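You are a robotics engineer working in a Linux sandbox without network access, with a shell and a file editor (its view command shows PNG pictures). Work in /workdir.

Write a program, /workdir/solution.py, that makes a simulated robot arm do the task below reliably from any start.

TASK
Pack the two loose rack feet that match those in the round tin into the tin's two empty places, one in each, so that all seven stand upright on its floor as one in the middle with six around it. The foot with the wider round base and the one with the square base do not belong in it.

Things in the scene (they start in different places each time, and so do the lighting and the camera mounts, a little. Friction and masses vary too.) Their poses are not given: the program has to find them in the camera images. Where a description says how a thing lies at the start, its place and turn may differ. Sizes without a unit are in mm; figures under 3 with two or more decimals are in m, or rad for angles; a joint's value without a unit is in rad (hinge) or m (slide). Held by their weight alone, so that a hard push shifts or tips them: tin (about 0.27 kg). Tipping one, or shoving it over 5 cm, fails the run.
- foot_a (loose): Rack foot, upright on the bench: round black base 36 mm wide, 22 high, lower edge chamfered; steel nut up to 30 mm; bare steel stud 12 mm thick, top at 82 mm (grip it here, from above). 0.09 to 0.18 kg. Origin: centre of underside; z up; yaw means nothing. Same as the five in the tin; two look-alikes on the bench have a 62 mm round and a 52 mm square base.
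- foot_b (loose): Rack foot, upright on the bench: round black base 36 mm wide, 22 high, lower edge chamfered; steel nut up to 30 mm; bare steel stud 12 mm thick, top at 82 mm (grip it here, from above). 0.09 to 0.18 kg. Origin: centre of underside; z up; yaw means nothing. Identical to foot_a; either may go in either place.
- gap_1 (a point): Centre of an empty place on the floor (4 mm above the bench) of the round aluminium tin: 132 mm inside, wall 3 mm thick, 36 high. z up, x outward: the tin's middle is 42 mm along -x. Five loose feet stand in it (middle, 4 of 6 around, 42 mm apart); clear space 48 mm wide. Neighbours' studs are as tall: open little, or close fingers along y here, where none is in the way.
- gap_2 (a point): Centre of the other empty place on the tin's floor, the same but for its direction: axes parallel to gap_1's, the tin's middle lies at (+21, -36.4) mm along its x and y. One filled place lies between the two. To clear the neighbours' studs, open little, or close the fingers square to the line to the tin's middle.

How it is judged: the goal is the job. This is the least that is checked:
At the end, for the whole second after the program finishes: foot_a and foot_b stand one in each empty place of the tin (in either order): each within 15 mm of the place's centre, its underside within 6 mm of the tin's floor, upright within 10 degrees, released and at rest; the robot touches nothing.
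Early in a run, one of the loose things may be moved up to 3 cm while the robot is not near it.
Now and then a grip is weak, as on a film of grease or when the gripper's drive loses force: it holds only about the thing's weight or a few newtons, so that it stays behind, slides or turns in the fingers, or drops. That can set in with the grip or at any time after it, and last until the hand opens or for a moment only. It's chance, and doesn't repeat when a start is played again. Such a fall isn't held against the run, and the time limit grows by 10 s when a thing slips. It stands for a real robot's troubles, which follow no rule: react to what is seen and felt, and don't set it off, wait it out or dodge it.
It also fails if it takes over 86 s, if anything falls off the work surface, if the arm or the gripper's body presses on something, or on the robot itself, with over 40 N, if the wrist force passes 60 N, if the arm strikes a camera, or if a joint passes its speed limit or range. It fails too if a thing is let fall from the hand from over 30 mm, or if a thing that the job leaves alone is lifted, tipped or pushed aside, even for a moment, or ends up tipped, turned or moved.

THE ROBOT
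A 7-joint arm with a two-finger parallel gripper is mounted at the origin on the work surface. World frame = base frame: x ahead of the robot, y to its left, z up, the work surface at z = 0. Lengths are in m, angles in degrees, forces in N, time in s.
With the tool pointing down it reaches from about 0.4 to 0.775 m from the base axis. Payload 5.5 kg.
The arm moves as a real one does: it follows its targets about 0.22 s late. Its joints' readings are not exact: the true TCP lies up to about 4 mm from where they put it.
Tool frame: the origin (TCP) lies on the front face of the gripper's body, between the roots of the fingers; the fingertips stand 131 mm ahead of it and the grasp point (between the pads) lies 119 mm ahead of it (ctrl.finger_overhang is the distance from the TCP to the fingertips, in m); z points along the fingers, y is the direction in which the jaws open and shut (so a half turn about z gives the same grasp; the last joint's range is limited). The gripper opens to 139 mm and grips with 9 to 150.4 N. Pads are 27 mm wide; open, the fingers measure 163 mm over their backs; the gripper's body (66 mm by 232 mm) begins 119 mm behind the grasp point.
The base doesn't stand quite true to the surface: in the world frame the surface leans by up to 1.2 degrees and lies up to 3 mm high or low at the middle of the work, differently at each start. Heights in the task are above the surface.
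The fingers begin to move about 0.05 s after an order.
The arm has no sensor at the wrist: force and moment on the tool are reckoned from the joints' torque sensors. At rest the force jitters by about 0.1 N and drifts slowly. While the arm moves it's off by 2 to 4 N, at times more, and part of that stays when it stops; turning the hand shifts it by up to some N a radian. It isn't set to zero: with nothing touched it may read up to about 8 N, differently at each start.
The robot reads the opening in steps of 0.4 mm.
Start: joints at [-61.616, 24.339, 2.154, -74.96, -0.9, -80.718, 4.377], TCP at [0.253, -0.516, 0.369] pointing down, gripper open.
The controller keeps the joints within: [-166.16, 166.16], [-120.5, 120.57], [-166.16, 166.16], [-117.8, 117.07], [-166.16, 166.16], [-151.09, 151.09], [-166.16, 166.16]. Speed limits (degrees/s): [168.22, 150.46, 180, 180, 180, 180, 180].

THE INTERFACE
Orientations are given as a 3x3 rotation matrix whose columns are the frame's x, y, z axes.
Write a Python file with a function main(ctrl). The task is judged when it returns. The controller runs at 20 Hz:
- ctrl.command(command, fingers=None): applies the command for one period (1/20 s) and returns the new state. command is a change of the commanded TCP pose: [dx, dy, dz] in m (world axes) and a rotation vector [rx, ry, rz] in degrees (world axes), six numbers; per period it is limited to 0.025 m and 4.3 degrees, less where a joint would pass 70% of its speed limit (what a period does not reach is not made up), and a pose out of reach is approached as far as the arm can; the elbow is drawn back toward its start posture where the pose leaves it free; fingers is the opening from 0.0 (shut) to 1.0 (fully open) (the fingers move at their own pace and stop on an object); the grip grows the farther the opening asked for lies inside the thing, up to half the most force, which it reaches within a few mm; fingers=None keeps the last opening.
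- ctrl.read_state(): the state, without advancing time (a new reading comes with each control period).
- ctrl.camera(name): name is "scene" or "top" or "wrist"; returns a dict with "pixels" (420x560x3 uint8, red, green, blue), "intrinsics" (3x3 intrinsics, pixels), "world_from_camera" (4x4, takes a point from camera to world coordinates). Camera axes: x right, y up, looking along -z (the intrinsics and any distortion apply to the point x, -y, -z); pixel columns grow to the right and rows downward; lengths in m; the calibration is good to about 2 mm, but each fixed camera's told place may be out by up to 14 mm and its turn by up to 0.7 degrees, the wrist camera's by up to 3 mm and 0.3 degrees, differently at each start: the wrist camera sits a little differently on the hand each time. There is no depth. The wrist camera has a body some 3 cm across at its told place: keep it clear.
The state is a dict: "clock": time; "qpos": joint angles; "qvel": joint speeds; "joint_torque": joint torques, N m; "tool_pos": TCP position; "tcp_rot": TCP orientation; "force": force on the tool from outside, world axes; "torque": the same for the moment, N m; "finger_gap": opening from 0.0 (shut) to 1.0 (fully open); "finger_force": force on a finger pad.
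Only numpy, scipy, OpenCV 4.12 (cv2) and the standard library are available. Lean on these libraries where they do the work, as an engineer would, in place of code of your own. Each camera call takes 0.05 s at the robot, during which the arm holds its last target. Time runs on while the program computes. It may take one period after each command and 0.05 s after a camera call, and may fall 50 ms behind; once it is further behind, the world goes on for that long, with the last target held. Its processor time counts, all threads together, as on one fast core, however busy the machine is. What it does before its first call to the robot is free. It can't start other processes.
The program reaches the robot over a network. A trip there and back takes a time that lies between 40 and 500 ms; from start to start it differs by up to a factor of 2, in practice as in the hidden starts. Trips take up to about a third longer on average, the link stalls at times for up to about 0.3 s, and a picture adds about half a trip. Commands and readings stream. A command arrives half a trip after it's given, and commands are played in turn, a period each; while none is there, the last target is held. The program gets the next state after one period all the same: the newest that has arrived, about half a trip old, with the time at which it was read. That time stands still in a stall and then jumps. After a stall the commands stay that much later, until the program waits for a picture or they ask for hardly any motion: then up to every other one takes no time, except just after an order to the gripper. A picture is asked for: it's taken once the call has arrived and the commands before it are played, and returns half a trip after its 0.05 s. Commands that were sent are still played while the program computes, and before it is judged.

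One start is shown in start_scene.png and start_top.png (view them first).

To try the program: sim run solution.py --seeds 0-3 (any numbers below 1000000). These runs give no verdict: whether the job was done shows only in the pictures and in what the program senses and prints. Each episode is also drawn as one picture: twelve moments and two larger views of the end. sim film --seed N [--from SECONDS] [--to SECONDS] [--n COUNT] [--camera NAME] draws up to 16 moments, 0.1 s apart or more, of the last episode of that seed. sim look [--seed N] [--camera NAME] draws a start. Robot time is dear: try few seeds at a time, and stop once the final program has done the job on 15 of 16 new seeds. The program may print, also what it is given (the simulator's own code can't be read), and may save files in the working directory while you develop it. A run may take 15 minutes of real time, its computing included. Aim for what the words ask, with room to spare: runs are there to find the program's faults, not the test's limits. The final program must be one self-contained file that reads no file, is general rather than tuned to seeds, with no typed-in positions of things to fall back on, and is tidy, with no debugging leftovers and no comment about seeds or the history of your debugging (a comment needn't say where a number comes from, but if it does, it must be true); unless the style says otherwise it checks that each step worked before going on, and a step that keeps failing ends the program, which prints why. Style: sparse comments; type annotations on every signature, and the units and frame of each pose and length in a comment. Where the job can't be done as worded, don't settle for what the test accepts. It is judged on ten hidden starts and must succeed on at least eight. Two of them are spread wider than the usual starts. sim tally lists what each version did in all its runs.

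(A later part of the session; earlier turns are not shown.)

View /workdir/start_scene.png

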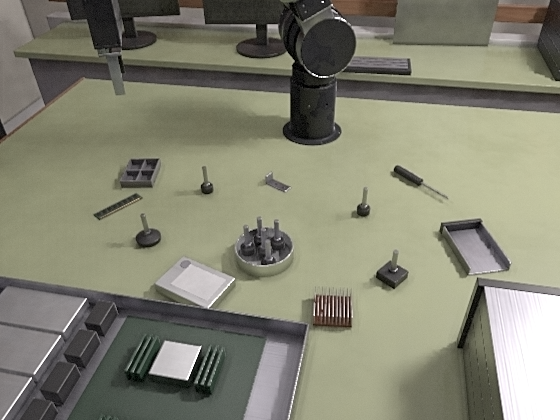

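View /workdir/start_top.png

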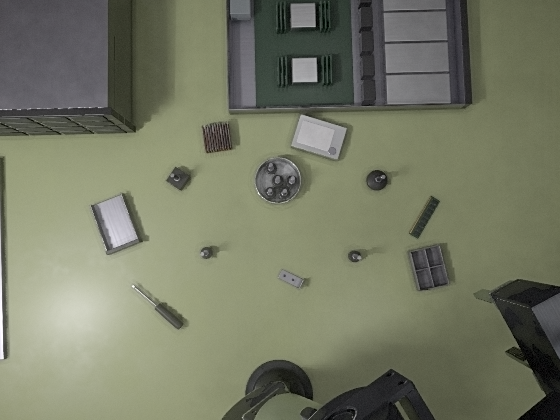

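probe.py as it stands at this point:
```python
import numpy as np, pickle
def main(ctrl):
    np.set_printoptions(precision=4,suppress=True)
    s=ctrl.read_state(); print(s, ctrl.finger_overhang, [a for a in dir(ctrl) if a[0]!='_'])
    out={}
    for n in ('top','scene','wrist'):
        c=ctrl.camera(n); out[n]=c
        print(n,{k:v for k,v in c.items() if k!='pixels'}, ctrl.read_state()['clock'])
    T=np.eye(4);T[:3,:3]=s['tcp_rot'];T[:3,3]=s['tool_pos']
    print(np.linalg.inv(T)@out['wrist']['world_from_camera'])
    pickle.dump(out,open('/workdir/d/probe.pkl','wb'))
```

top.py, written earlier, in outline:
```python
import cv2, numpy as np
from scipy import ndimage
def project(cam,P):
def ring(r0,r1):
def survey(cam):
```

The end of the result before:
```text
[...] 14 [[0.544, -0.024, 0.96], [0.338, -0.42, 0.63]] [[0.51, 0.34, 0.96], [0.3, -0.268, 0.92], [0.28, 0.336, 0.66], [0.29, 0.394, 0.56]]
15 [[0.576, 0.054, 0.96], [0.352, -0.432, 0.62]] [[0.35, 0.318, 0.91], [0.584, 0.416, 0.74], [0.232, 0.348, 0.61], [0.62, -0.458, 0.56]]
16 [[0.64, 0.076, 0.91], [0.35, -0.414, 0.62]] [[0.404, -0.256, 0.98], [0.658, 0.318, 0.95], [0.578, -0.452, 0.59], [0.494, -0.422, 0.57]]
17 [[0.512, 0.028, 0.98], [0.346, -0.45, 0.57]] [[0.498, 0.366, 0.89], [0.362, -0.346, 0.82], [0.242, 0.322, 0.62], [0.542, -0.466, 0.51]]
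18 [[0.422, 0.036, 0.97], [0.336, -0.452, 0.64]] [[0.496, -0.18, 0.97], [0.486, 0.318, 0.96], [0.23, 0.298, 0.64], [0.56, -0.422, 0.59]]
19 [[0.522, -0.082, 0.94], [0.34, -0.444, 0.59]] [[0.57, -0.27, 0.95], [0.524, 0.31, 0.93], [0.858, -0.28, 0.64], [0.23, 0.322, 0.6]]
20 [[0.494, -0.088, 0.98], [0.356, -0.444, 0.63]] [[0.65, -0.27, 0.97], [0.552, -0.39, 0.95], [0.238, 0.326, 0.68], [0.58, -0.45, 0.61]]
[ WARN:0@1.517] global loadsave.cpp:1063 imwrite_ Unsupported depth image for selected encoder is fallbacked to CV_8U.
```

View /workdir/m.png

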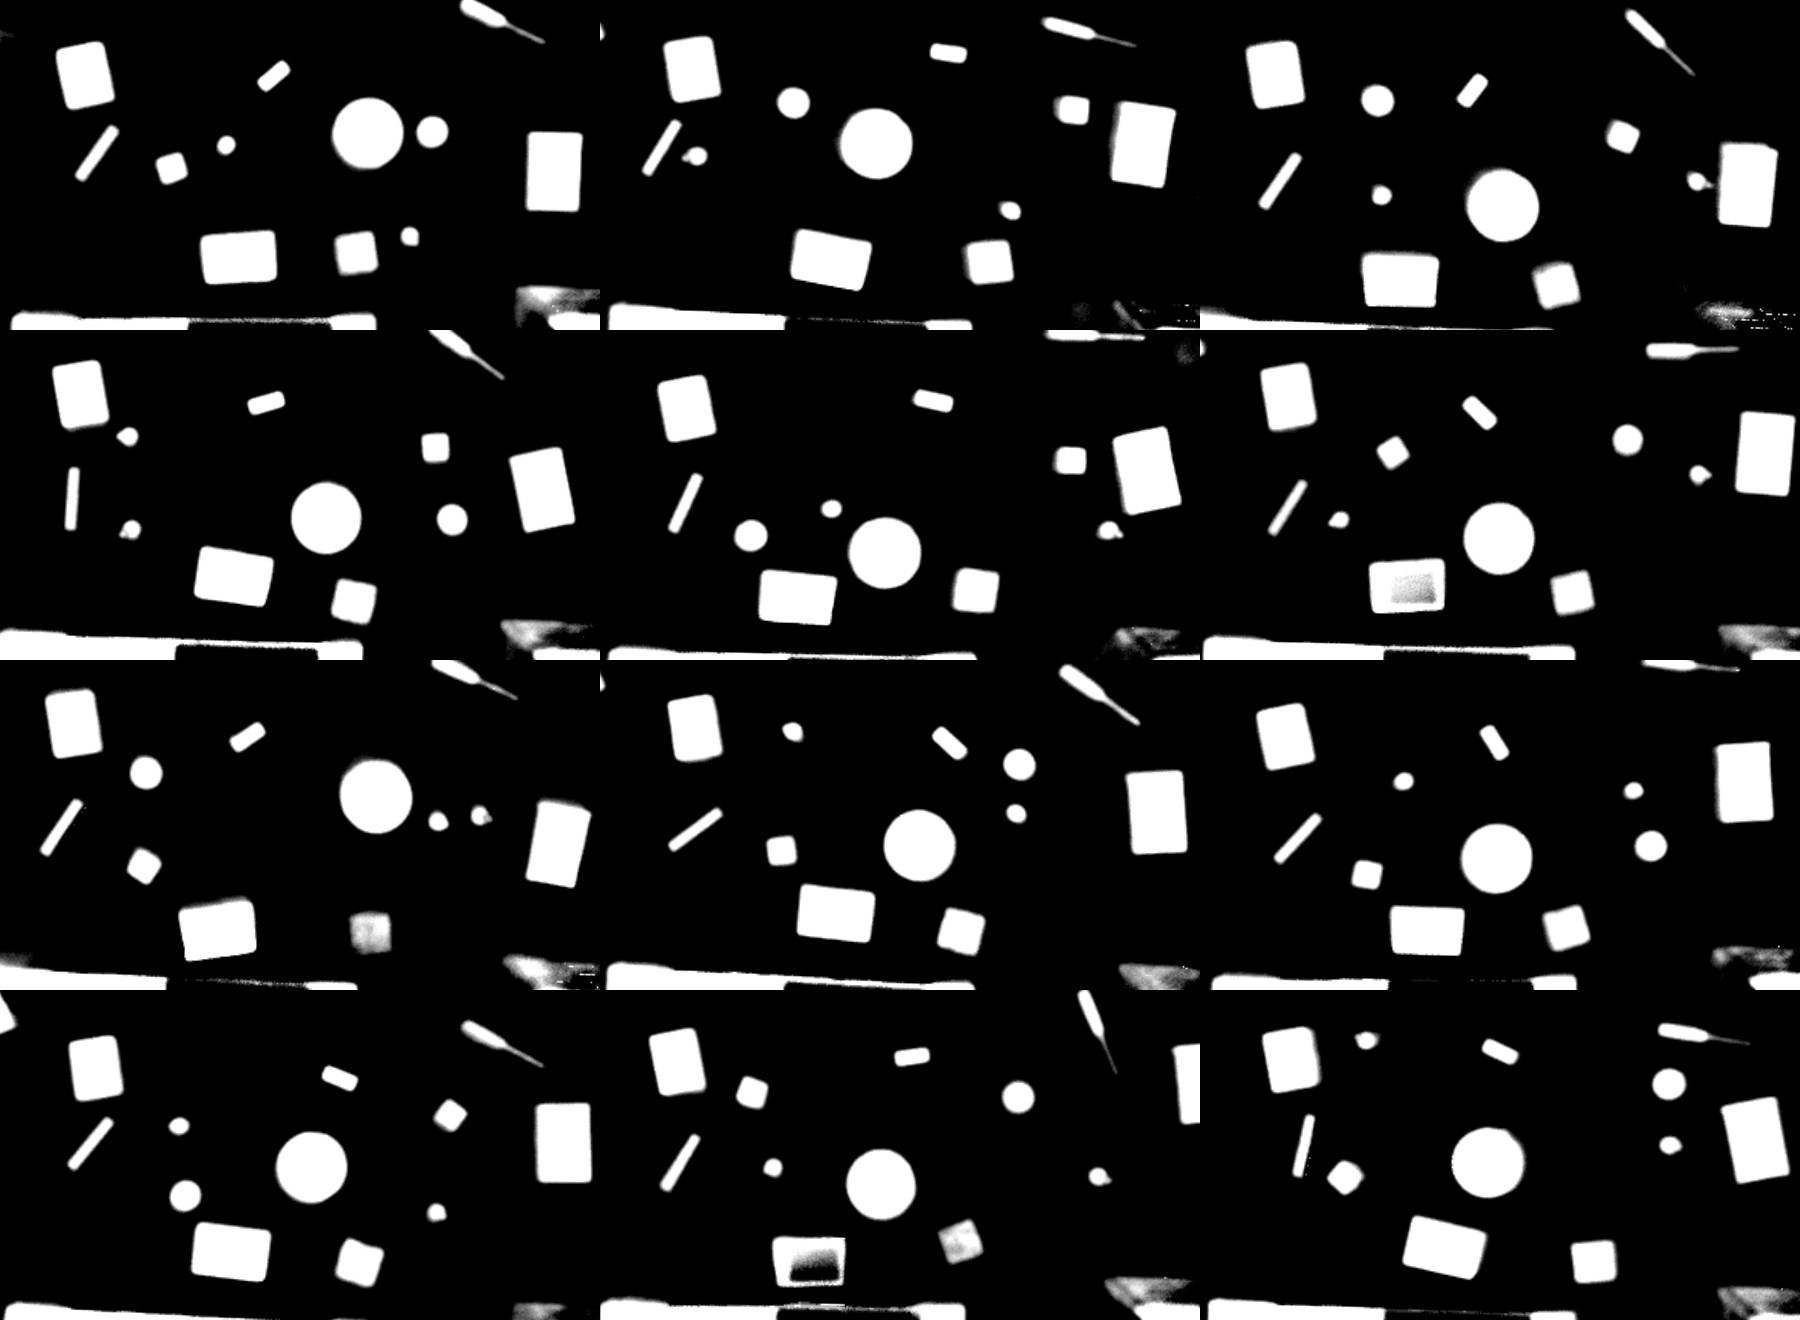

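```bash
cd /workdir; sed '/^if __name__/,$d' top.py > probe.py; cat >> probe.py <<'E'
import pickle,os
from scipy.spatial.transform import Rotation as Rot
def down(yaw):
    c,s=np.cos(yaw),np.sin(yaw);return np.array([[c,s,0],[s,-c,0],[0,0,-1.]])
def main(ctrl):
    np.set_printoptions(precision=4,suppress=True)
    s=ctrl.read_state();P=[s['tool_pos'].copy(),s['tcp_rot'].copy()];log=[];pics=[]
    def cmd(c,f=None):
        s=ctrl.command(c,f);log.append((s,P[0].copy()));return s
    def move(p,R,f=None):
        d=np.array(p)-P[0];r=Rot.from_matrix(R@P[1].T).as_rotvec(degrees=True)
        n=int(max(np.linalg.norm(d)/0.3*1.6,np.linalg.norm(r)/70*1.6,0.5)*20)
        u=np.diff((1-np.cos(np.linspace(0,np.pi,n+1)))/2)
        for k in u:P[0]=P[0]+d*k;cmd(np.r_[d*k,r*k],f)
        P[1]=R
        for k in range(12):s=cmd(np.zeros(6))
        print('err',(s['tool_pos']-P[0])*1000,Rot.from_matrix(s['tcp_rot']@R.T).as_rotvec(degrees=True),s['qpos'].round(0),s['force'])
    def snap(tag,n='wrist'):
        c=ctrl.camera(n);pics.append((tag,c,ctrl.read_state()))
    snap('top','top');t,f,_=survey(pics[0][1]);print(t,f)
    tin=np.array(t[0][:2])
    def look(xy,yaw,z,off,fg=None):
        R=down(yaw);move(np.r_[xy,z]-R[:,0]*off,R,fg)
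    a=np.arctan2(tin[1],tin[0])
    look(tin,a-1.57,0.26,0.077,1.0);snap('tin')
    look(tin,a,0.26,0.077);snap('tin')
    look(tin,a+1.57,0.26,0.077);snap('tin')
    look(tin,a+1.57,0.26,0.02);snap('tin')
    for k in f[:2]:
        p=np.array(k[:2]);a=np.arctan2(p[1],p[0])
        look(p,a,0.26,0.077,0.3);snap('foot')
        look(p,a,0.24,0.0);snap('foot')
    snap('scene','scene')
    look(p,a,0.26,0.077,0.0);snap('foot')
    pickle.dump((pics,log),open('/workdir/d/p_%d.pkl'%int(tin[0]*1e3+abs(tin[1])*1e6),'wb'))
E
sim run probe.py --seeds 2-4; ls d
```

```text
seed 2: ran (23.58 s, 0.08 s of it while the program computed)
  peaks (forces smoothed over 0.04 s; joint_speed as a share of its limit): {'wrist_N': 2.72, 'joint_speed': 0.52}
  printed:
    [(np.float64(0.506), np.float64(-0.07), 0.92), (np.float64(0.366), np.float64(-0.45), 0.64)] [(np.float64(0.632), np.float64(0.206), 0.93), (np.float64(0.544), np.float64(-0.436), 0.88), (np.float64(0.32), np.float64(0.088), 0.64), (np.float64(0.254), np.float64(0.278), 0.61)]
    err [ 0.0924 -0.8255  0.5845] [-0.0521 -0.043  -0.0866] [  2.  21.   4. -97.  -2. -62. 104.] [-0.7854 -1.356  -1.3636]
    err [-0.3392 -0.1636  0.6139] [-0.0188 -0.0515 -0.0481] [  -6.   12.    4. -109.   -1.  -58.    6.] [ 0.9932  1.1001 -2.0202]
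    err [ 0.0841 -0.2766  0.3628] [ 0.0282 -0.0407 -0.0515] [-18.  21.   8. -98.  -3. -62. -92.] [-2.4014  1.5602 -1.7257]
    err [-0.5282 -1.1073  0.7495] [ 0.0169 -0.0398 -0.1036] [-10.  21.   5. -98.  -2. -62. -86.] [-1.5368  0.2078 -2.0323]
    err [-0.1652 -0.3563 -0.0418] [ 0.0118 -0.0234  0.0585] [ 23.  31.  -2. -82.   1. -67.   2.] [-1.1057  0.4131 -2.1765]
    err [-0.5323 -0.3049  1.1719] [ 0.0153 -0.0906  0.0088] [ 20.  40.   2. -69.  -1. -71.   4.] [-1.531   0.6868 -3.0787]
    err [ 0.7942  0.2934 -0.4151] [-0.0025  0.0029  0.0782] [-31.  36.  -7. -74.   4. -70.   0.] [ 0.1274  1.3039 -2.2802]
    err [-0.2374  0.1622  0.8612] [-0.0631 -0.0565  0.0107] [-36.  44.   0. -61.  -0. -75.   3.] [-0.2748 -0.1473 -3.0407]
    err [ 0.3874 -0.3166 -1.0974] [0.0589 0.0635 0.0127] [-35.  34.  -1. -76.   1. -70.   3.] [ 0.624  -1.1362 -2.4083]
seed 3: ran (25.18 s, 0.09 s of it while the program computed)
  peaks (forces smoothed over 0.04 s; joint_speed as a share of its limit): {'wrist_N': 1.99, 'joint_speed': 0.39}
  printed:
    [(np.float64(0.604), np.float64(0.008), 0.91), (np.float64(0.36), np.float64(-0.462), 0.67)] [(np.float64(0.592), np.float64(-0.238), 0.97), (np.float64(0.536), np.float64(0.396), 0.86), (np.float64(0.61), np.float64(-0.466), 0.62), (np.float64(0.534), np.float64(-0.418), 0.6)]
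    err [-0.1072 -0.5328  0.7751] [-0.0558 -0.0263 -0.0668] [  7.  31.   7. -81.  -4. -68. 104.] [-0.1936 -1.0168  0.9429]
    err [-0.3639  0.0348  0.9126] [-0.0211 -0.068  -0.045 ] [ -3.  21.  11. -97.  -4. -62.   8.] [-0.5357  0.0373 -0.6501]
    err [-0.0752  0.0691  0.4974] [ 0.0342 -0.0363 -0.0491] [-14.  29.  16. -84.  -8. -68. -87.] [-1.8557 -1.1252 -0.6946]
    err [-0.3526 -1.0292  1.2545] [ 0.0097 -0.0668 -0.0989] [ -5.  29.  12. -83.  -6. -68. -83.] [-1.5058 -1.7562 -0.2769]
    err [0.0705 0.1828 0.3725] [-0.0135 -0.0344  0.0466] [-10.  31. -13. -84.   7. -66.  -2.] [0.277  0.2004 0.0633]
    err [-0.6272  0.3252  0.7441] [-0.038  -0.0516  0.01  ] [-16.  38.  -5. -73.   3. -69.   1.] [-0.9634  0.5189 -0.721 ]
    err [ 0.1627 -0.4916  0.5596] [ 0.0054 -0.0635 -0.0429] [ 34.  28.   9. -85.  -5. -67.   7.] [-0.8271 -0.4701 -0.6909]
    err [-0.0777 -0.6191  1.6634] [ 0.0373 -0.1393 -0.023 ] [ 34.  38.   9. -71.  -6. -71.   7.] [-0.9938 -0.3263 -0.2652]
    err [ 0.4006  0.2796 -0.2932] [-0.0211  0.0111 -0.0083] [ 37.  29.   5. -84.  -2. -67.   6.] [-0.6006  0.1334 -0.4782]
seed 4: ran (22.78 s, 0.1 s of it while the program computed)
  peaks (forces smoothed over 0.04 s; joint_speed as a share of its limit): {'wrist_N': 2.34, 'joint_speed': 0.4}
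  printed:
    [(np.float64(0.586), np.float64(0.056), 0.98), (np.float64(0.352), np.float64(-0.434), 0.59)] [(np.float64(0.432), np.float64(-0.342), 0.97), (np.float64(0.62), np.float64(-0.332), 0.92), (np.float64(0.604), np.float64(-0.452), 0.59), (np.float64(0.518), np.float64(-0.45), 0.58)]
    err [-0.0621 -0.7858  0.2197] [-0.0713  0.007  -0.0494] [ 11.  29.   8. -84.  -4. -67. 105.] [-2.4343  0.6475 -0.5782]
    err [-0.1599 -0.1502  0.6943] [-0.0086 -0.0651 -0.0218] [  2.  20.  10. -99.  -4. -62.   8.] [ 1.3014 -0.862  -1.9017]
    err [ 0.0745 -0.1247  0.3554] [ 0.0388 -0.0228 -0.0267] [ -8.  28.  15. -86.  -7. -67. -88.] [1.6737 2.3783 0.1253]
    err [-0.0628 -1.2059  0.9403] [ 0.021  -0.0513 -0.1005] [ -0.  28.  11. -86.  -5. -67. -84.] [ 3.6106  1.5524 -0.4455]
    err [0.0747 0.1181 0.3569] [0.0116 0.0008 0.0328] [-19.  24. -20. -97.   9. -61.  -4.] [-0.8342 -0.6112  0.0827]
    err [-0.2174  0.2291  0.7633] [-0.0545 -0.0603  0.0181] [-26.  30. -12. -88.   7. -62.  -2.] [-1.954  -0.5878 -0.5333]
    err [-0.4301 -0.2739 -0.0809] [-0.0245  0.0063 -0.024 ] [-24.  35.  -2. -75.   1. -70.   2.] [-0.8817 -1.9232 -0.8169]
    err [-0.2037  0.101   1.084 ] [-0.0516 -0.0682  0.0154] [-27.  44.   4. -60.  -3. -75.   4.] [-1.6113 -0.6904 -0.5791]
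    err [ 0.0984 -0.634  -1.1952] [ 0.0259  0.0942 -0.0272] [-25.  35.   1. -76.  -1. -70.   4.] [-0.6431 -1.6396  0.3415]
seed 2 drawn, picture: /workdir/pics/film_4_2.png
seed 3 drawn, picture: /workdir/pics/film_4_3.png
seed 4 drawn, picture: /workdir/pics/film_4_4.png
3 run
p_56586.pkl
p_70506.pkl
p_8604.pkl
probe.pkl
```

```bash
cd /workdir; python3 -c "
import cv2,numpy as np,pickle,glob
rows=[]
for f in sorted(glob.glob('d/p_*')):
    pics,log=pickle.load(open(f,'rb'))
    im=[p[1]['pixels'][...,::-1] for p in pics]
    rows.append(np.hstack([im[i][:300] for i in (1,4,5)]));rows.append(np.hstack([im[i][:300] for i in (6,7,10)]))
cv2.imwrite('m.png',np.vstack(rows))
rows=[]
for f in sorted(glob.glob('d/p_*')):
    pics,log=pickle.load(open(f,'rb'))
    im=[p[1]['pixels'][...,::-1] for p in pics]
    rows.append(cv2.resize(np.hstack([im[1][60:230,195:365],im[2][60:230,195:365],im[5][60:230,195:365]]),None,fx=3.4,fy=3.4,interpolation=cv2.INTER_CUBIC))
cv2.imwrite('m2.png',np.vstack(rows))
"
```

View /workdir/m.png

View /workdir/m2.png

View /workdir/pics/film_4_2.png

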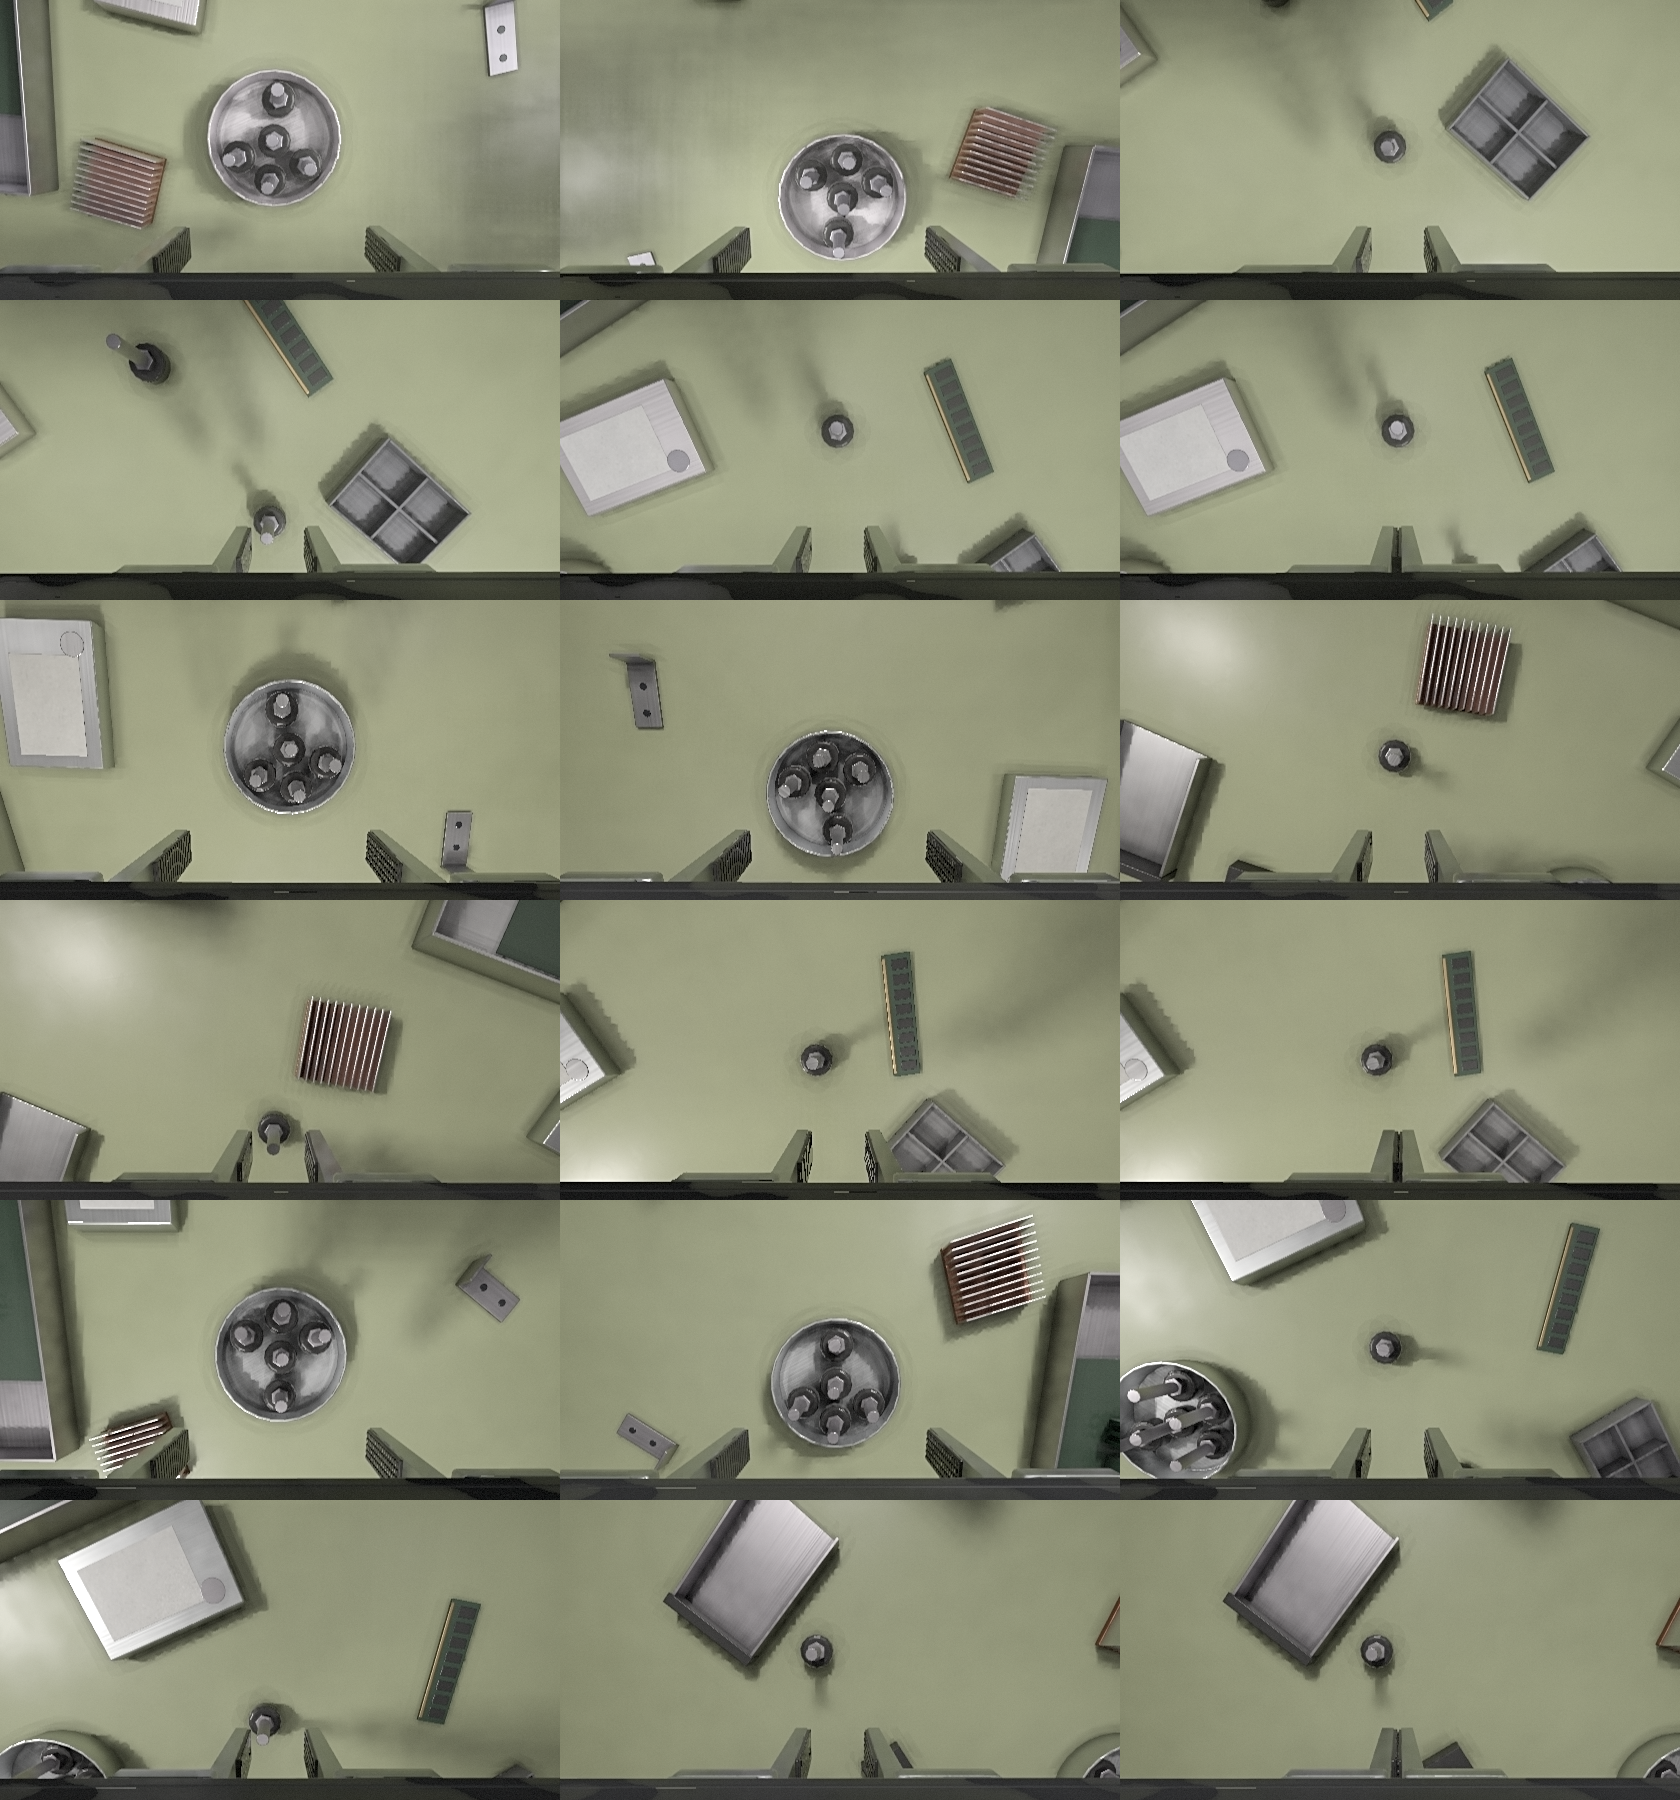

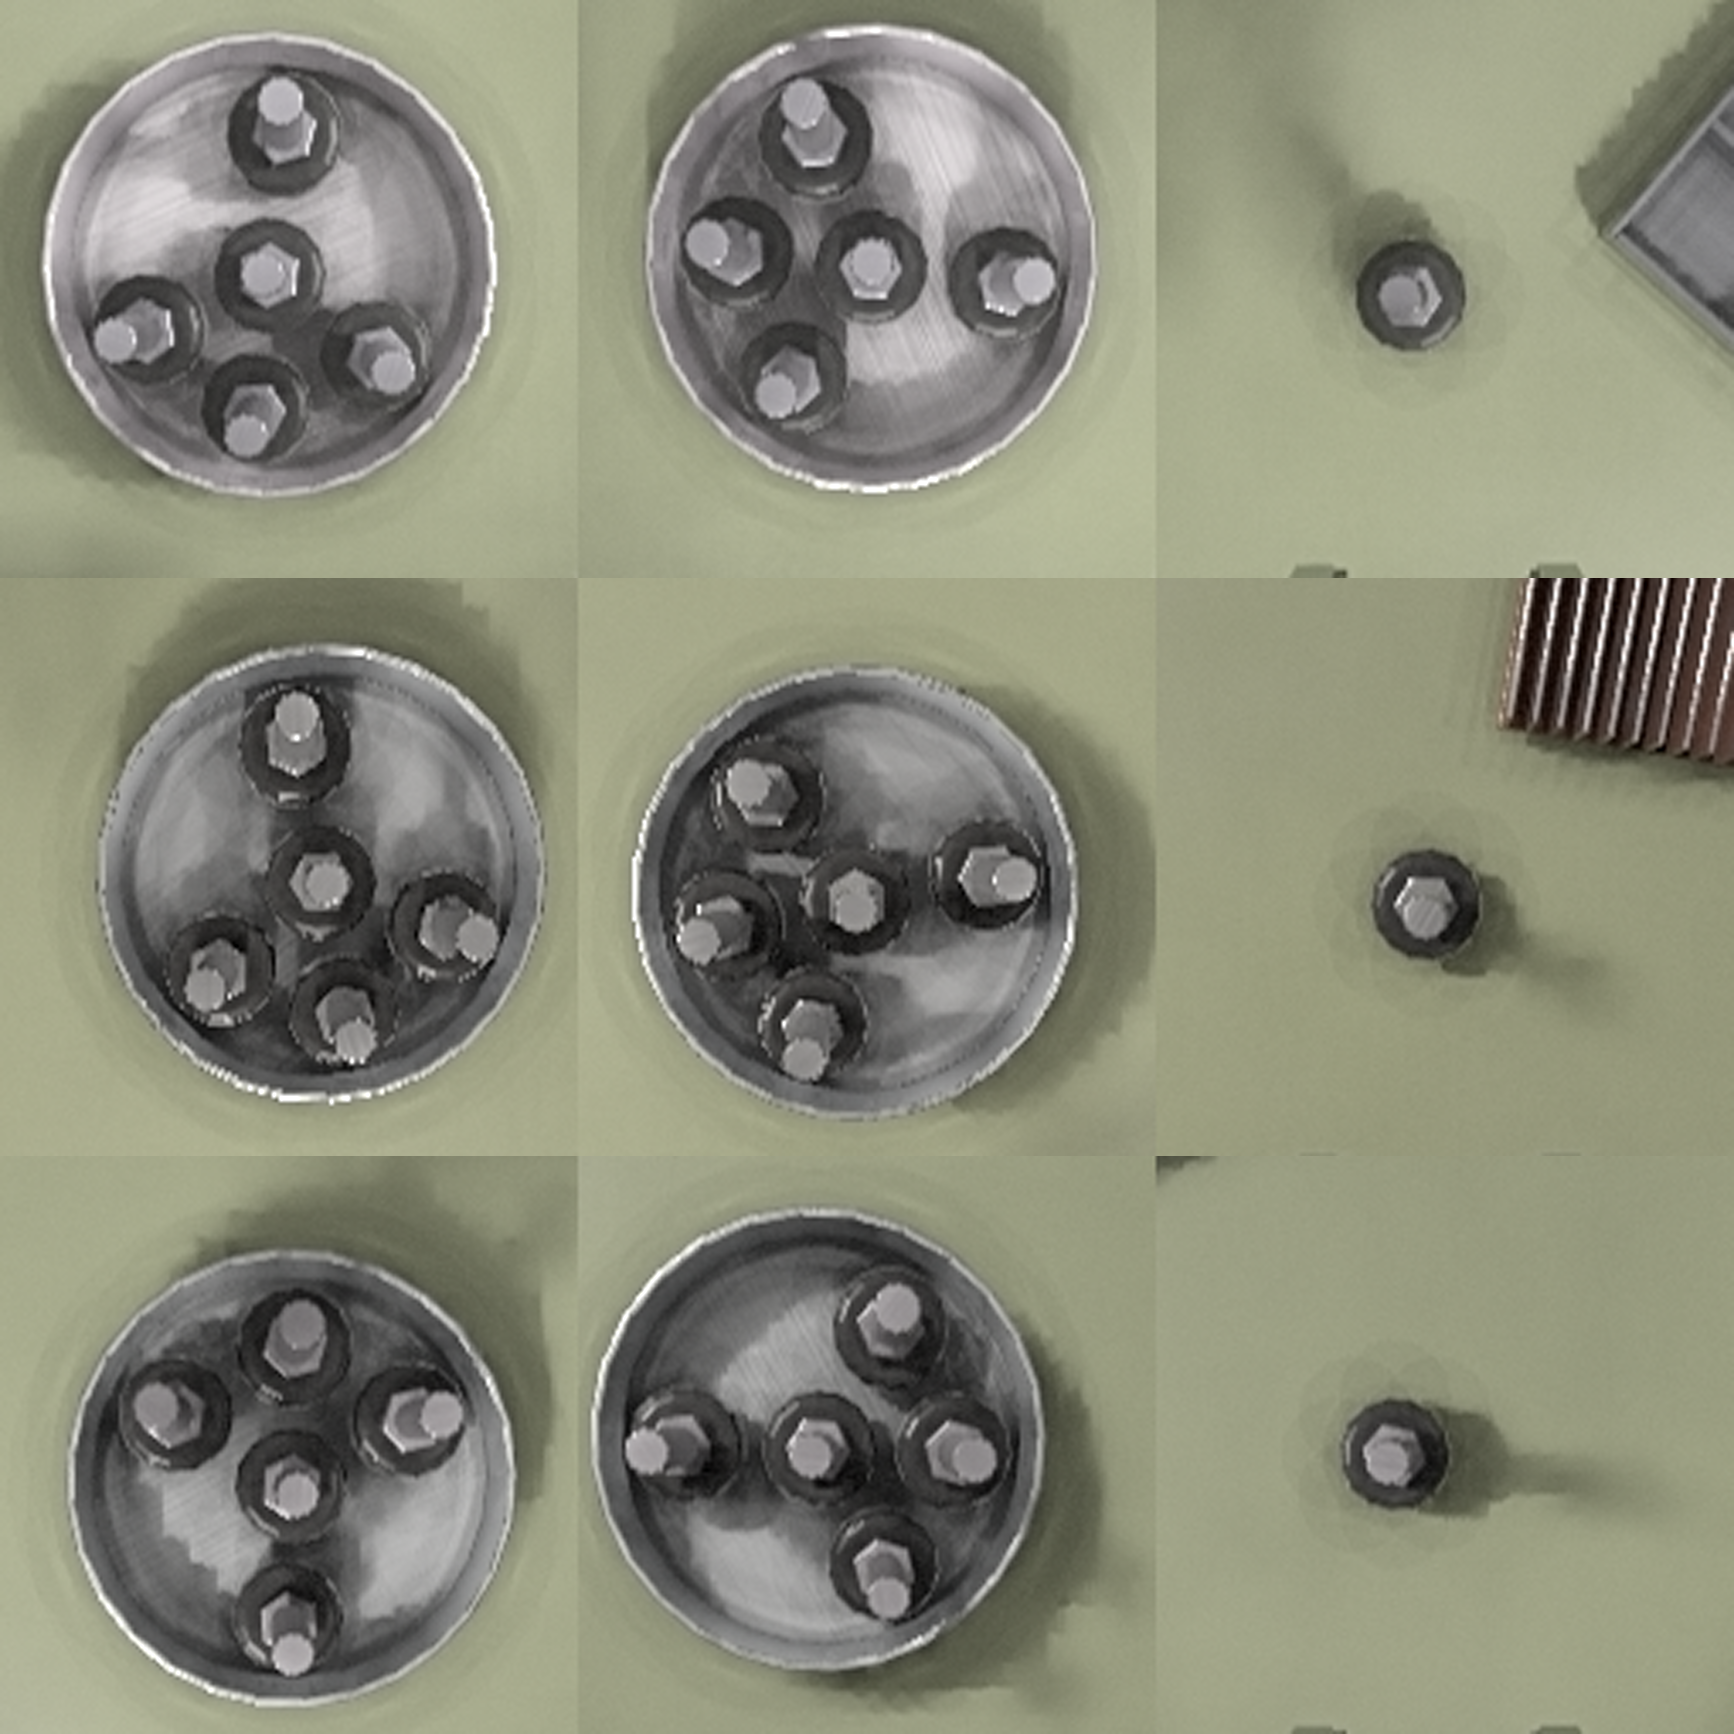

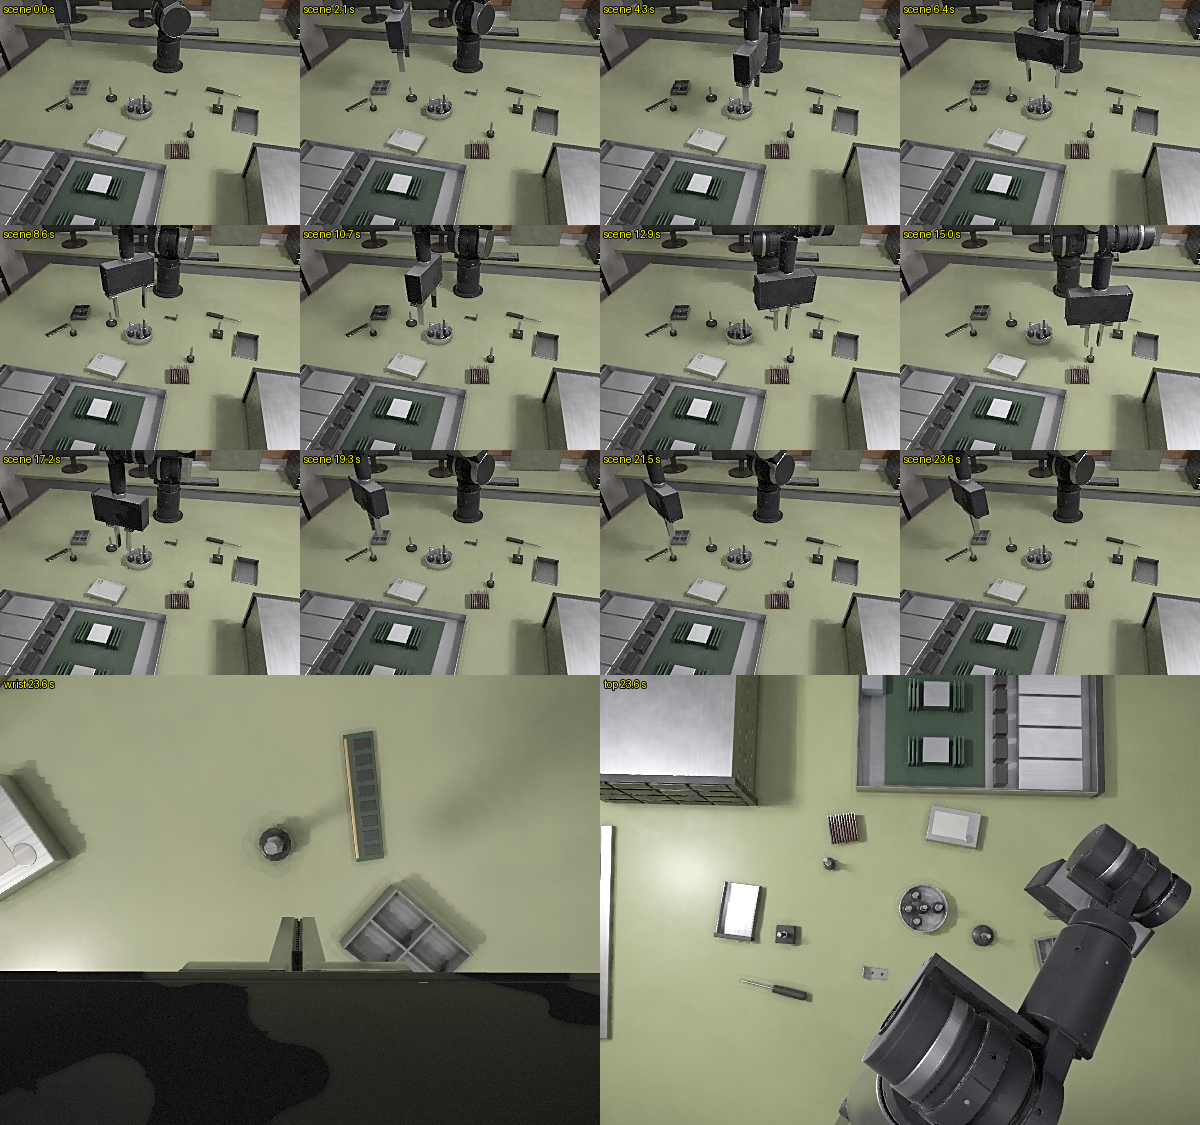

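```bash
cd /workdir; cat > fit.py <<'E'
import cv2, numpy as np, pickle, glob,time
from scipy import ndimage, optimize
from top import project
np.set_printoptions(precision=2,suppress=True,linewidth=160)
def sample(img,uv):
    return ndimage.map_coordinates(img,[uv[...,1],uv[...,0]],order=1,mode='nearest')
def outline(cam,c,r,z0,z1,n=48):
    a=np.linspace(0,2*np.pi,n,endpoint=False);N=np.stack([np.cos(a),np.sin(a),0*a],-1)
    P=c+r*N
    far=np.sum((P-cam['world_from_camera'][:3,3])*N,-1)>0
    P[:,2]+=np.where(far,z1,z0);return P,N
def edges(cam,img,P,N,span):
    s=np.arange(-span,span+1e-9,0.00025)
    prof=sample(img,project(cam,P[:,None]+s[:,None]*N[:,None]))
    g=ndimage.gaussian_filter1d(prof,2.5,axis=1,order=1)
    k=g.argmax(1);return s[k],g.max(1)
def fit(cam,img,c,r,z0,z1):
    c=c.copy()
    for span in (0.02 if r>0.03 else 0.008,0.006,0.003,0.002):
        P,N=outline(cam,c,r,z0,z1,96);d,g=edges(cam,img,P,N,span)
        A=np.c_[N[:,:2],np.ones(len(N))]
        x=optimize.least_squares(lambda x:A@x-d*1e3,np.zeros(3),loss='cauchy',f_scale=0.5).x
        c[:2]+=x[:2]/1e3
    return c*1e3,x[2],np.median(abs(A@x-d*1e3))
for f in sorted(glob.glob('d/p_*')):
    pics,log=pickle.load(open(f,'rb'));print(f)
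    for tag,cam,s in pics:
        if tag not in('tin','foot'):continue
        px=cam['pixels'].astype(np.float32)
        T=cam['world_from_camera']
        from top import survey
        t,ft,_=survey(pics[0][1])
        if tag=='tin':
            c=np.r_[t[0][:2],0.];gb=px[...,1]-px[...,2]
            print(tag,fit(cam,gb,c,0.069,0.036,0.036),fit(cam,gb/(px[...,1]+10),c,0.069,0.036,0.036))
        else:
            c=min((np.r_[k[:2],0.] for k in ft[:2]),key=lambda c:np.linalg.norm(c-T[:3,3]))
            L=np.log(px[...,1]+10)
            c=fit(cam,cv2.GaussianBlur(px[...,1]-px[...,2],(0,0),2),c,0.018,0.003,0.022)[0]/1e3
            c=fit(cam,cv2.GaussianBlur(px[...,1]-px[...,2],(0,0),2),c,0.018,0.003,0.022)[0]/1e3
            print(tag,fit(cam,L,c,0.018,0.003,0.022),fit(cam,px[...,1],c,0.018,0.003,0.022))
for s,p in log[55:120:2]:print(round(s['clock'],2),(s['tool_pos']-p)*1e3,s['force'],s['finger_gap'])
E
python3 fit.py
```

```text
d/p_56586.pkl
tin (array([590.23,  53.73,   0.  ]), np.float64(-0.2797013193822117), np.float64(0.21590886344882476)) (array([590.37,  53.7 ,   0.  ]), np.float64(-0.3479854858414576), np.float64(0.14161227219285083))
tin (array([590.7 ,  52.94,   0.  ]), np.float64(-0.2358577152300298), np.float64(0.23661319772110156)) (array([590.73,  52.93,   0.  ]), np.float64(-0.32575832532937543), np.float64(0.17729426542898044))
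tin (array([591.35,  53.01,   0.  ]), np.float64(-0.2525193033386812), np.float64(0.2345532761621259)) (array([591.44,  53.08,   0.  ]), np.float64(-0.32266590161029635), np.float64(0.1714636649915895))
tin (array([591.04,  53.23,   0.  ]), np.float64(-0.169502158121446), np.float64(0.20157958959741284)) (array([591.12,  53.17,   0.  ]), np.float64(-0.26735547329836973), np.float64(0.23227364667517705))
foot (array([ 434.16, -332.6 ,    0.  ]), np.float64(-0.6976306141012578), np.float64(0.06601352021946644)) (array([ 434.19, -332.59,    0.  ]), np.float64(-0.6434719669728083), np.float64(0.13377766187744417))
foot (array([ 433.23, -331.07,    0.  ]), np.float64(-0.9646165569563331), np.float64(0.31061975335696734)) (array([ 433.91, -332.  ,    0.  ]), np.float64(-0.686913736949486), np.float64(0.28632992708448407))
foot (array([ 630.64, -337.88,    0.  ]), np.float64(-0.7529946227452778), np.float64(0.22217137526568947)) (array([ 630.64, -337.86,    0.  ]), np.float64(-0.6829044211118962), np.float64(0.172414793343038))
foot (array([ 629.98, -337.02,    0.  ]), np.float64(-1.0703592914099342), np.float64(0.22443511096289182)) (array([ 630.02, -336.91,    0.  ]), np.float64(-1.0407351170846582), np.float64(0.2540543744649305))
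foot (array([ 630.61, -337.88,    0.  ]), np.float64(-0.7871131113440883), np.float64(0.21183997944305283)) (array([ 630.61, -337.87,    0.  ]), np.float64(-0.7204876048352425), np.float64(0.23031766190234104))
d/p_70506.pkl
tin (array([495.4 , -62.56,   0.  ]), np.float64(-0.5068613622007), np.float64(0.20143228916891637)) (array([495.34, -62.52,   0.  ]), np.float64(-0.7427402348023017), np.float64(0.2507072925235455))
tin (array([493.84, -67.23,   0.  ]), np.float64(-0.541317557634783), np.float64(0.18675797989151)) (array([493.84, -67.14,   0.  ]), np.float64(-0.7707143873084675), np.float64(0.21845760157352162))
tin (array([498.27, -68.79,   0.  ]), np.float64(-0.5023553260141217), np.float64(0.1252588599704914)) (array([498.25, -68.82,   0.  ]), np.float64(-0.8070138666467167), np.float64(0.19374739987662554))
tin (array([497.64, -68.26,   0.  ]), np.float64(-0.5551552017714124), np.float64(0.14555511224898465)) (array([497.76, -68.37,   0.  ]), np.float64(-0.836013485639316), np.float64(0.1533388128071505))
foot (array([617.89, 205.39,   0.  ]), np.float64(-0.9064546280388032), np.float64(0.11590215850678803)) (array([617.88, 205.4 ,   0.  ]), np.float64(-0.851370921294004), np.float64(0.13405966225591753))
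foot (array([617.18, 205.89,   0.  ]), np.float64(-0.9298761720531784), np.float64(0.1532058967388139)) (array([617.18, 205.89,   0.  ]), np.float64(-0.8434925807822654), np.float64(0.1360789477535555))
foot (array([ 540.74, -430.06,    0.  ]), np.float64(-0.8014328728842), np.float64(0.32144240553199965)) (array([ 540.69, -429.58,    0.  ]), np.float64(-0.7030379553265638), np.float64(0.3815431815316434))
foot (array([ 545.15, -428.86,    0.  ]), np.float64(-0.9099478897980426), np.float64(0.47487870482302896)) (array([ 545.19, -428.7 ,    0.  ]), np.float64(-0.8825867437685728), np.float64(0.5098164180665973))
foot (array([ 540.77, -429.44,    0.  ]), np.float64(-0.24262040235897078), np.float64(0.5400733468509362)) (array([ 541.05, -427.83,    0.  ]), np.float64(0.3382265936046713), np.float64(0.7199113193330431))
d/p_8604.pkl
tin (array([600.87,  22.23,   0.  ]), np.float64(-0.126022647747342), np.float64(0.13741305392588507)) (array([600.88,  22.23,   0.  ]), np.float64(-0.23649532233528103), np.float64(0.25318547891527693))
tin (array([600.66,  20.91,   0.  ]), np.float64(-0.15421884720800713), np.float64(0.16128507029887157)) (array([600.61,  20.82,   0.  ]), np.float64(-0.2141862015736385), np.float64(0.22110553117827042))
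tin (array([601.87,  20.19,   0.  ]), np.float64(-0.09992051522627494), np.float64(0.16846087723488995)) (array([601.89,  20.21,   0.  ]), np.float64(-0.21540853046201525), np.float64(0.28156201683405035))
tin (array([601.34,  20.2 ,   0.  ]), np.float64(-0.03751100723766978), np.float64(0.26279265203764546)) (array([601.24,  20.13,   0.  ]), np.float64(-0.2947024879865323), np.float64(0.22648269999379006))
foot (array([ 582.12, -240.88,    0.  ]), np.float64(-0.8086558805357047), np.float64(0.4213208317267468)) (array([ 582.41, -240.57,    0.  ]), np.float64(-0.7889210313072805), np.float64(0.3971454011593646))
foot (array([ 586.79, -240.07,    0.  ]), np.float64(-1.0542308341441164), np.float64(0.23761227273392116)) (array([ 586.53, -240.68,    0.  ]), np.float64(-1.0199385353037311), np.float64(0.2929042185227377))
foot (array([526.03, 394.2 ,   0.  ]), np.float64(0.0956594219753855), np.float64(0.40851844914978974)) (array([526.03, 394.26,   0.  ]), np.float64(0.1421014601216173), np.float64(0.35789853987838266))
foot (array([515.19, 409.49,   0.  ]), np.float64(-0.8862157869402724), np.float64(0.15807641844749454)) (array([515.16, 409.45,   0.  ]), np.float64(-0.8106554794240073), np.float64(0.21284186803427302))
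foot (array([515.83, 409.5 ,   0.  ]), np.float64(-0.9210560695603643), np.float64(0.14769299455114598)) (array([515.82, 409.52,   0.  ]), np.float64(-0.8471481154876729), np.float64(0.13407471319447972))
3.06 [-42.39 -71.93  14.88] [ 0.36 -0.39 -0.78] 1.0001009372746936
3.15 [-40.89 -69.19  14.36] [ 0.49 -0.2   0.68] 1.0001009372746936
3.26 [-36.84 -62.38  13.09] [ 1.33 -0.72 -0.38] 1.0001009372746936
3.37 [-32.34 -55.31  11.78] [ 0.89 -0.24 -1.32] 1.0001009372746936
3.45 [-30.78 -52.4   11.22] [ 1.31 -0.19 -0.14] 1.0001009372746936
3.55 [-27.22 -46.01  10.  ] [-0.23  0.85  0.03] 1.0001009372746936
3.65 [-23.46 -39.3    8.73] [ 0.67 -0.95  1.31] 1.0001009372746936
3.76 [-18.97 -31.29   7.19] [ 1.36  0.09 -0.36] 1.0001009372746936
3.85 [-15.4  -25.24   6.04] [-0.15 -0.   -0.24] 1.0001009372746936
3.96 [-10.59 -17.44   4.12] [1.06 0.96 0.42] 1.0001009372746936
4.06 [ -6.47 -10.44   2.38] [ 0.67 -0.71  0.9 ] 1.0001009372746936
4.16 [-3.41 -4.8   1.2 ] [1.62 0.08 0.  ] 1.0001009372746936
4.24 [-1.77 -2.35  0.75] [ 0.93 -0.16  0.22] 1.0001009372746936
4.36 [-0.59 -1.31  0.69] [ 0.08 -1.27  0.22] 1.0001009372746936
4.46 [-0.26 -0.88  0.82] [-0.7  -1.21  0.7 ] 1.0001009372746936
4.56 [-0.14 -0.63  0.83] [-0.4  -1.13  0.65] 1.0001009372746936
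4.91 [ 0.   -0.01  0.41] [-0.52 -0.11  0.69] 1.0001009372746936
5.01 [0.88 0.98 0.36] [-0.52 -0.29  0.38] 1.0001009372746936
5.11 [2.61 2.78 0.39] [-0.07 -0.39  0.57] 1.0001009372746936
5.21 [5.13 5.23 0.4 ] [-0.02 -0.06 -0.34] 1.0001009372746936
5.31 [ 7.55  8.35 -0.23] [1.67 0.36 0.68] 1.0001009372746936
5.41 [ 9.6  10.95 -0.97] [ 1.46 -0.9   0.03] 1.0001009372746936
5.5 [12.16 13.8  -0.89] [ 1.5  -0.24 -0.77] 1.0001009372746936
5.61 [14.11 15.76 -0.72] [ 1.95 -0.31 -0.5 ] 1.0001009372746936
5.71 [15.9  17.55 -0.65] [2.34 0.9  0.7 ] 1.0001009372746936
5.81 [17.3  18.95 -0.59] [1.71 0.6  0.94] 1.0001009372746936
5.89 [19.13 20.76 -0.55] [0.9  1.53 0.56] 1.0001009372746936
6.01 [18.83 20.37 -0.45] [0.48 1.18 0.07] 1.0001009372746936
6.11 [18.93 20.38 -0.36] [0.7  1.11 0.62] 1.0001009372746936
6.21 [18.54 19.93 -0.28] [ 0.48 -0.48  0.05] 1.0001009372746936
6.3 [18.2  19.49 -0.2 ] [1.1  0.66 0.32] 1.0001009372746936
6.41 [16.47 17.65 -0.12] [0.7  0.7  0.75] 1.0001009372746936
6.51 [14.81 15.88 -0.06] [0.33 0.51 0.89] 1.0001009372746936
```

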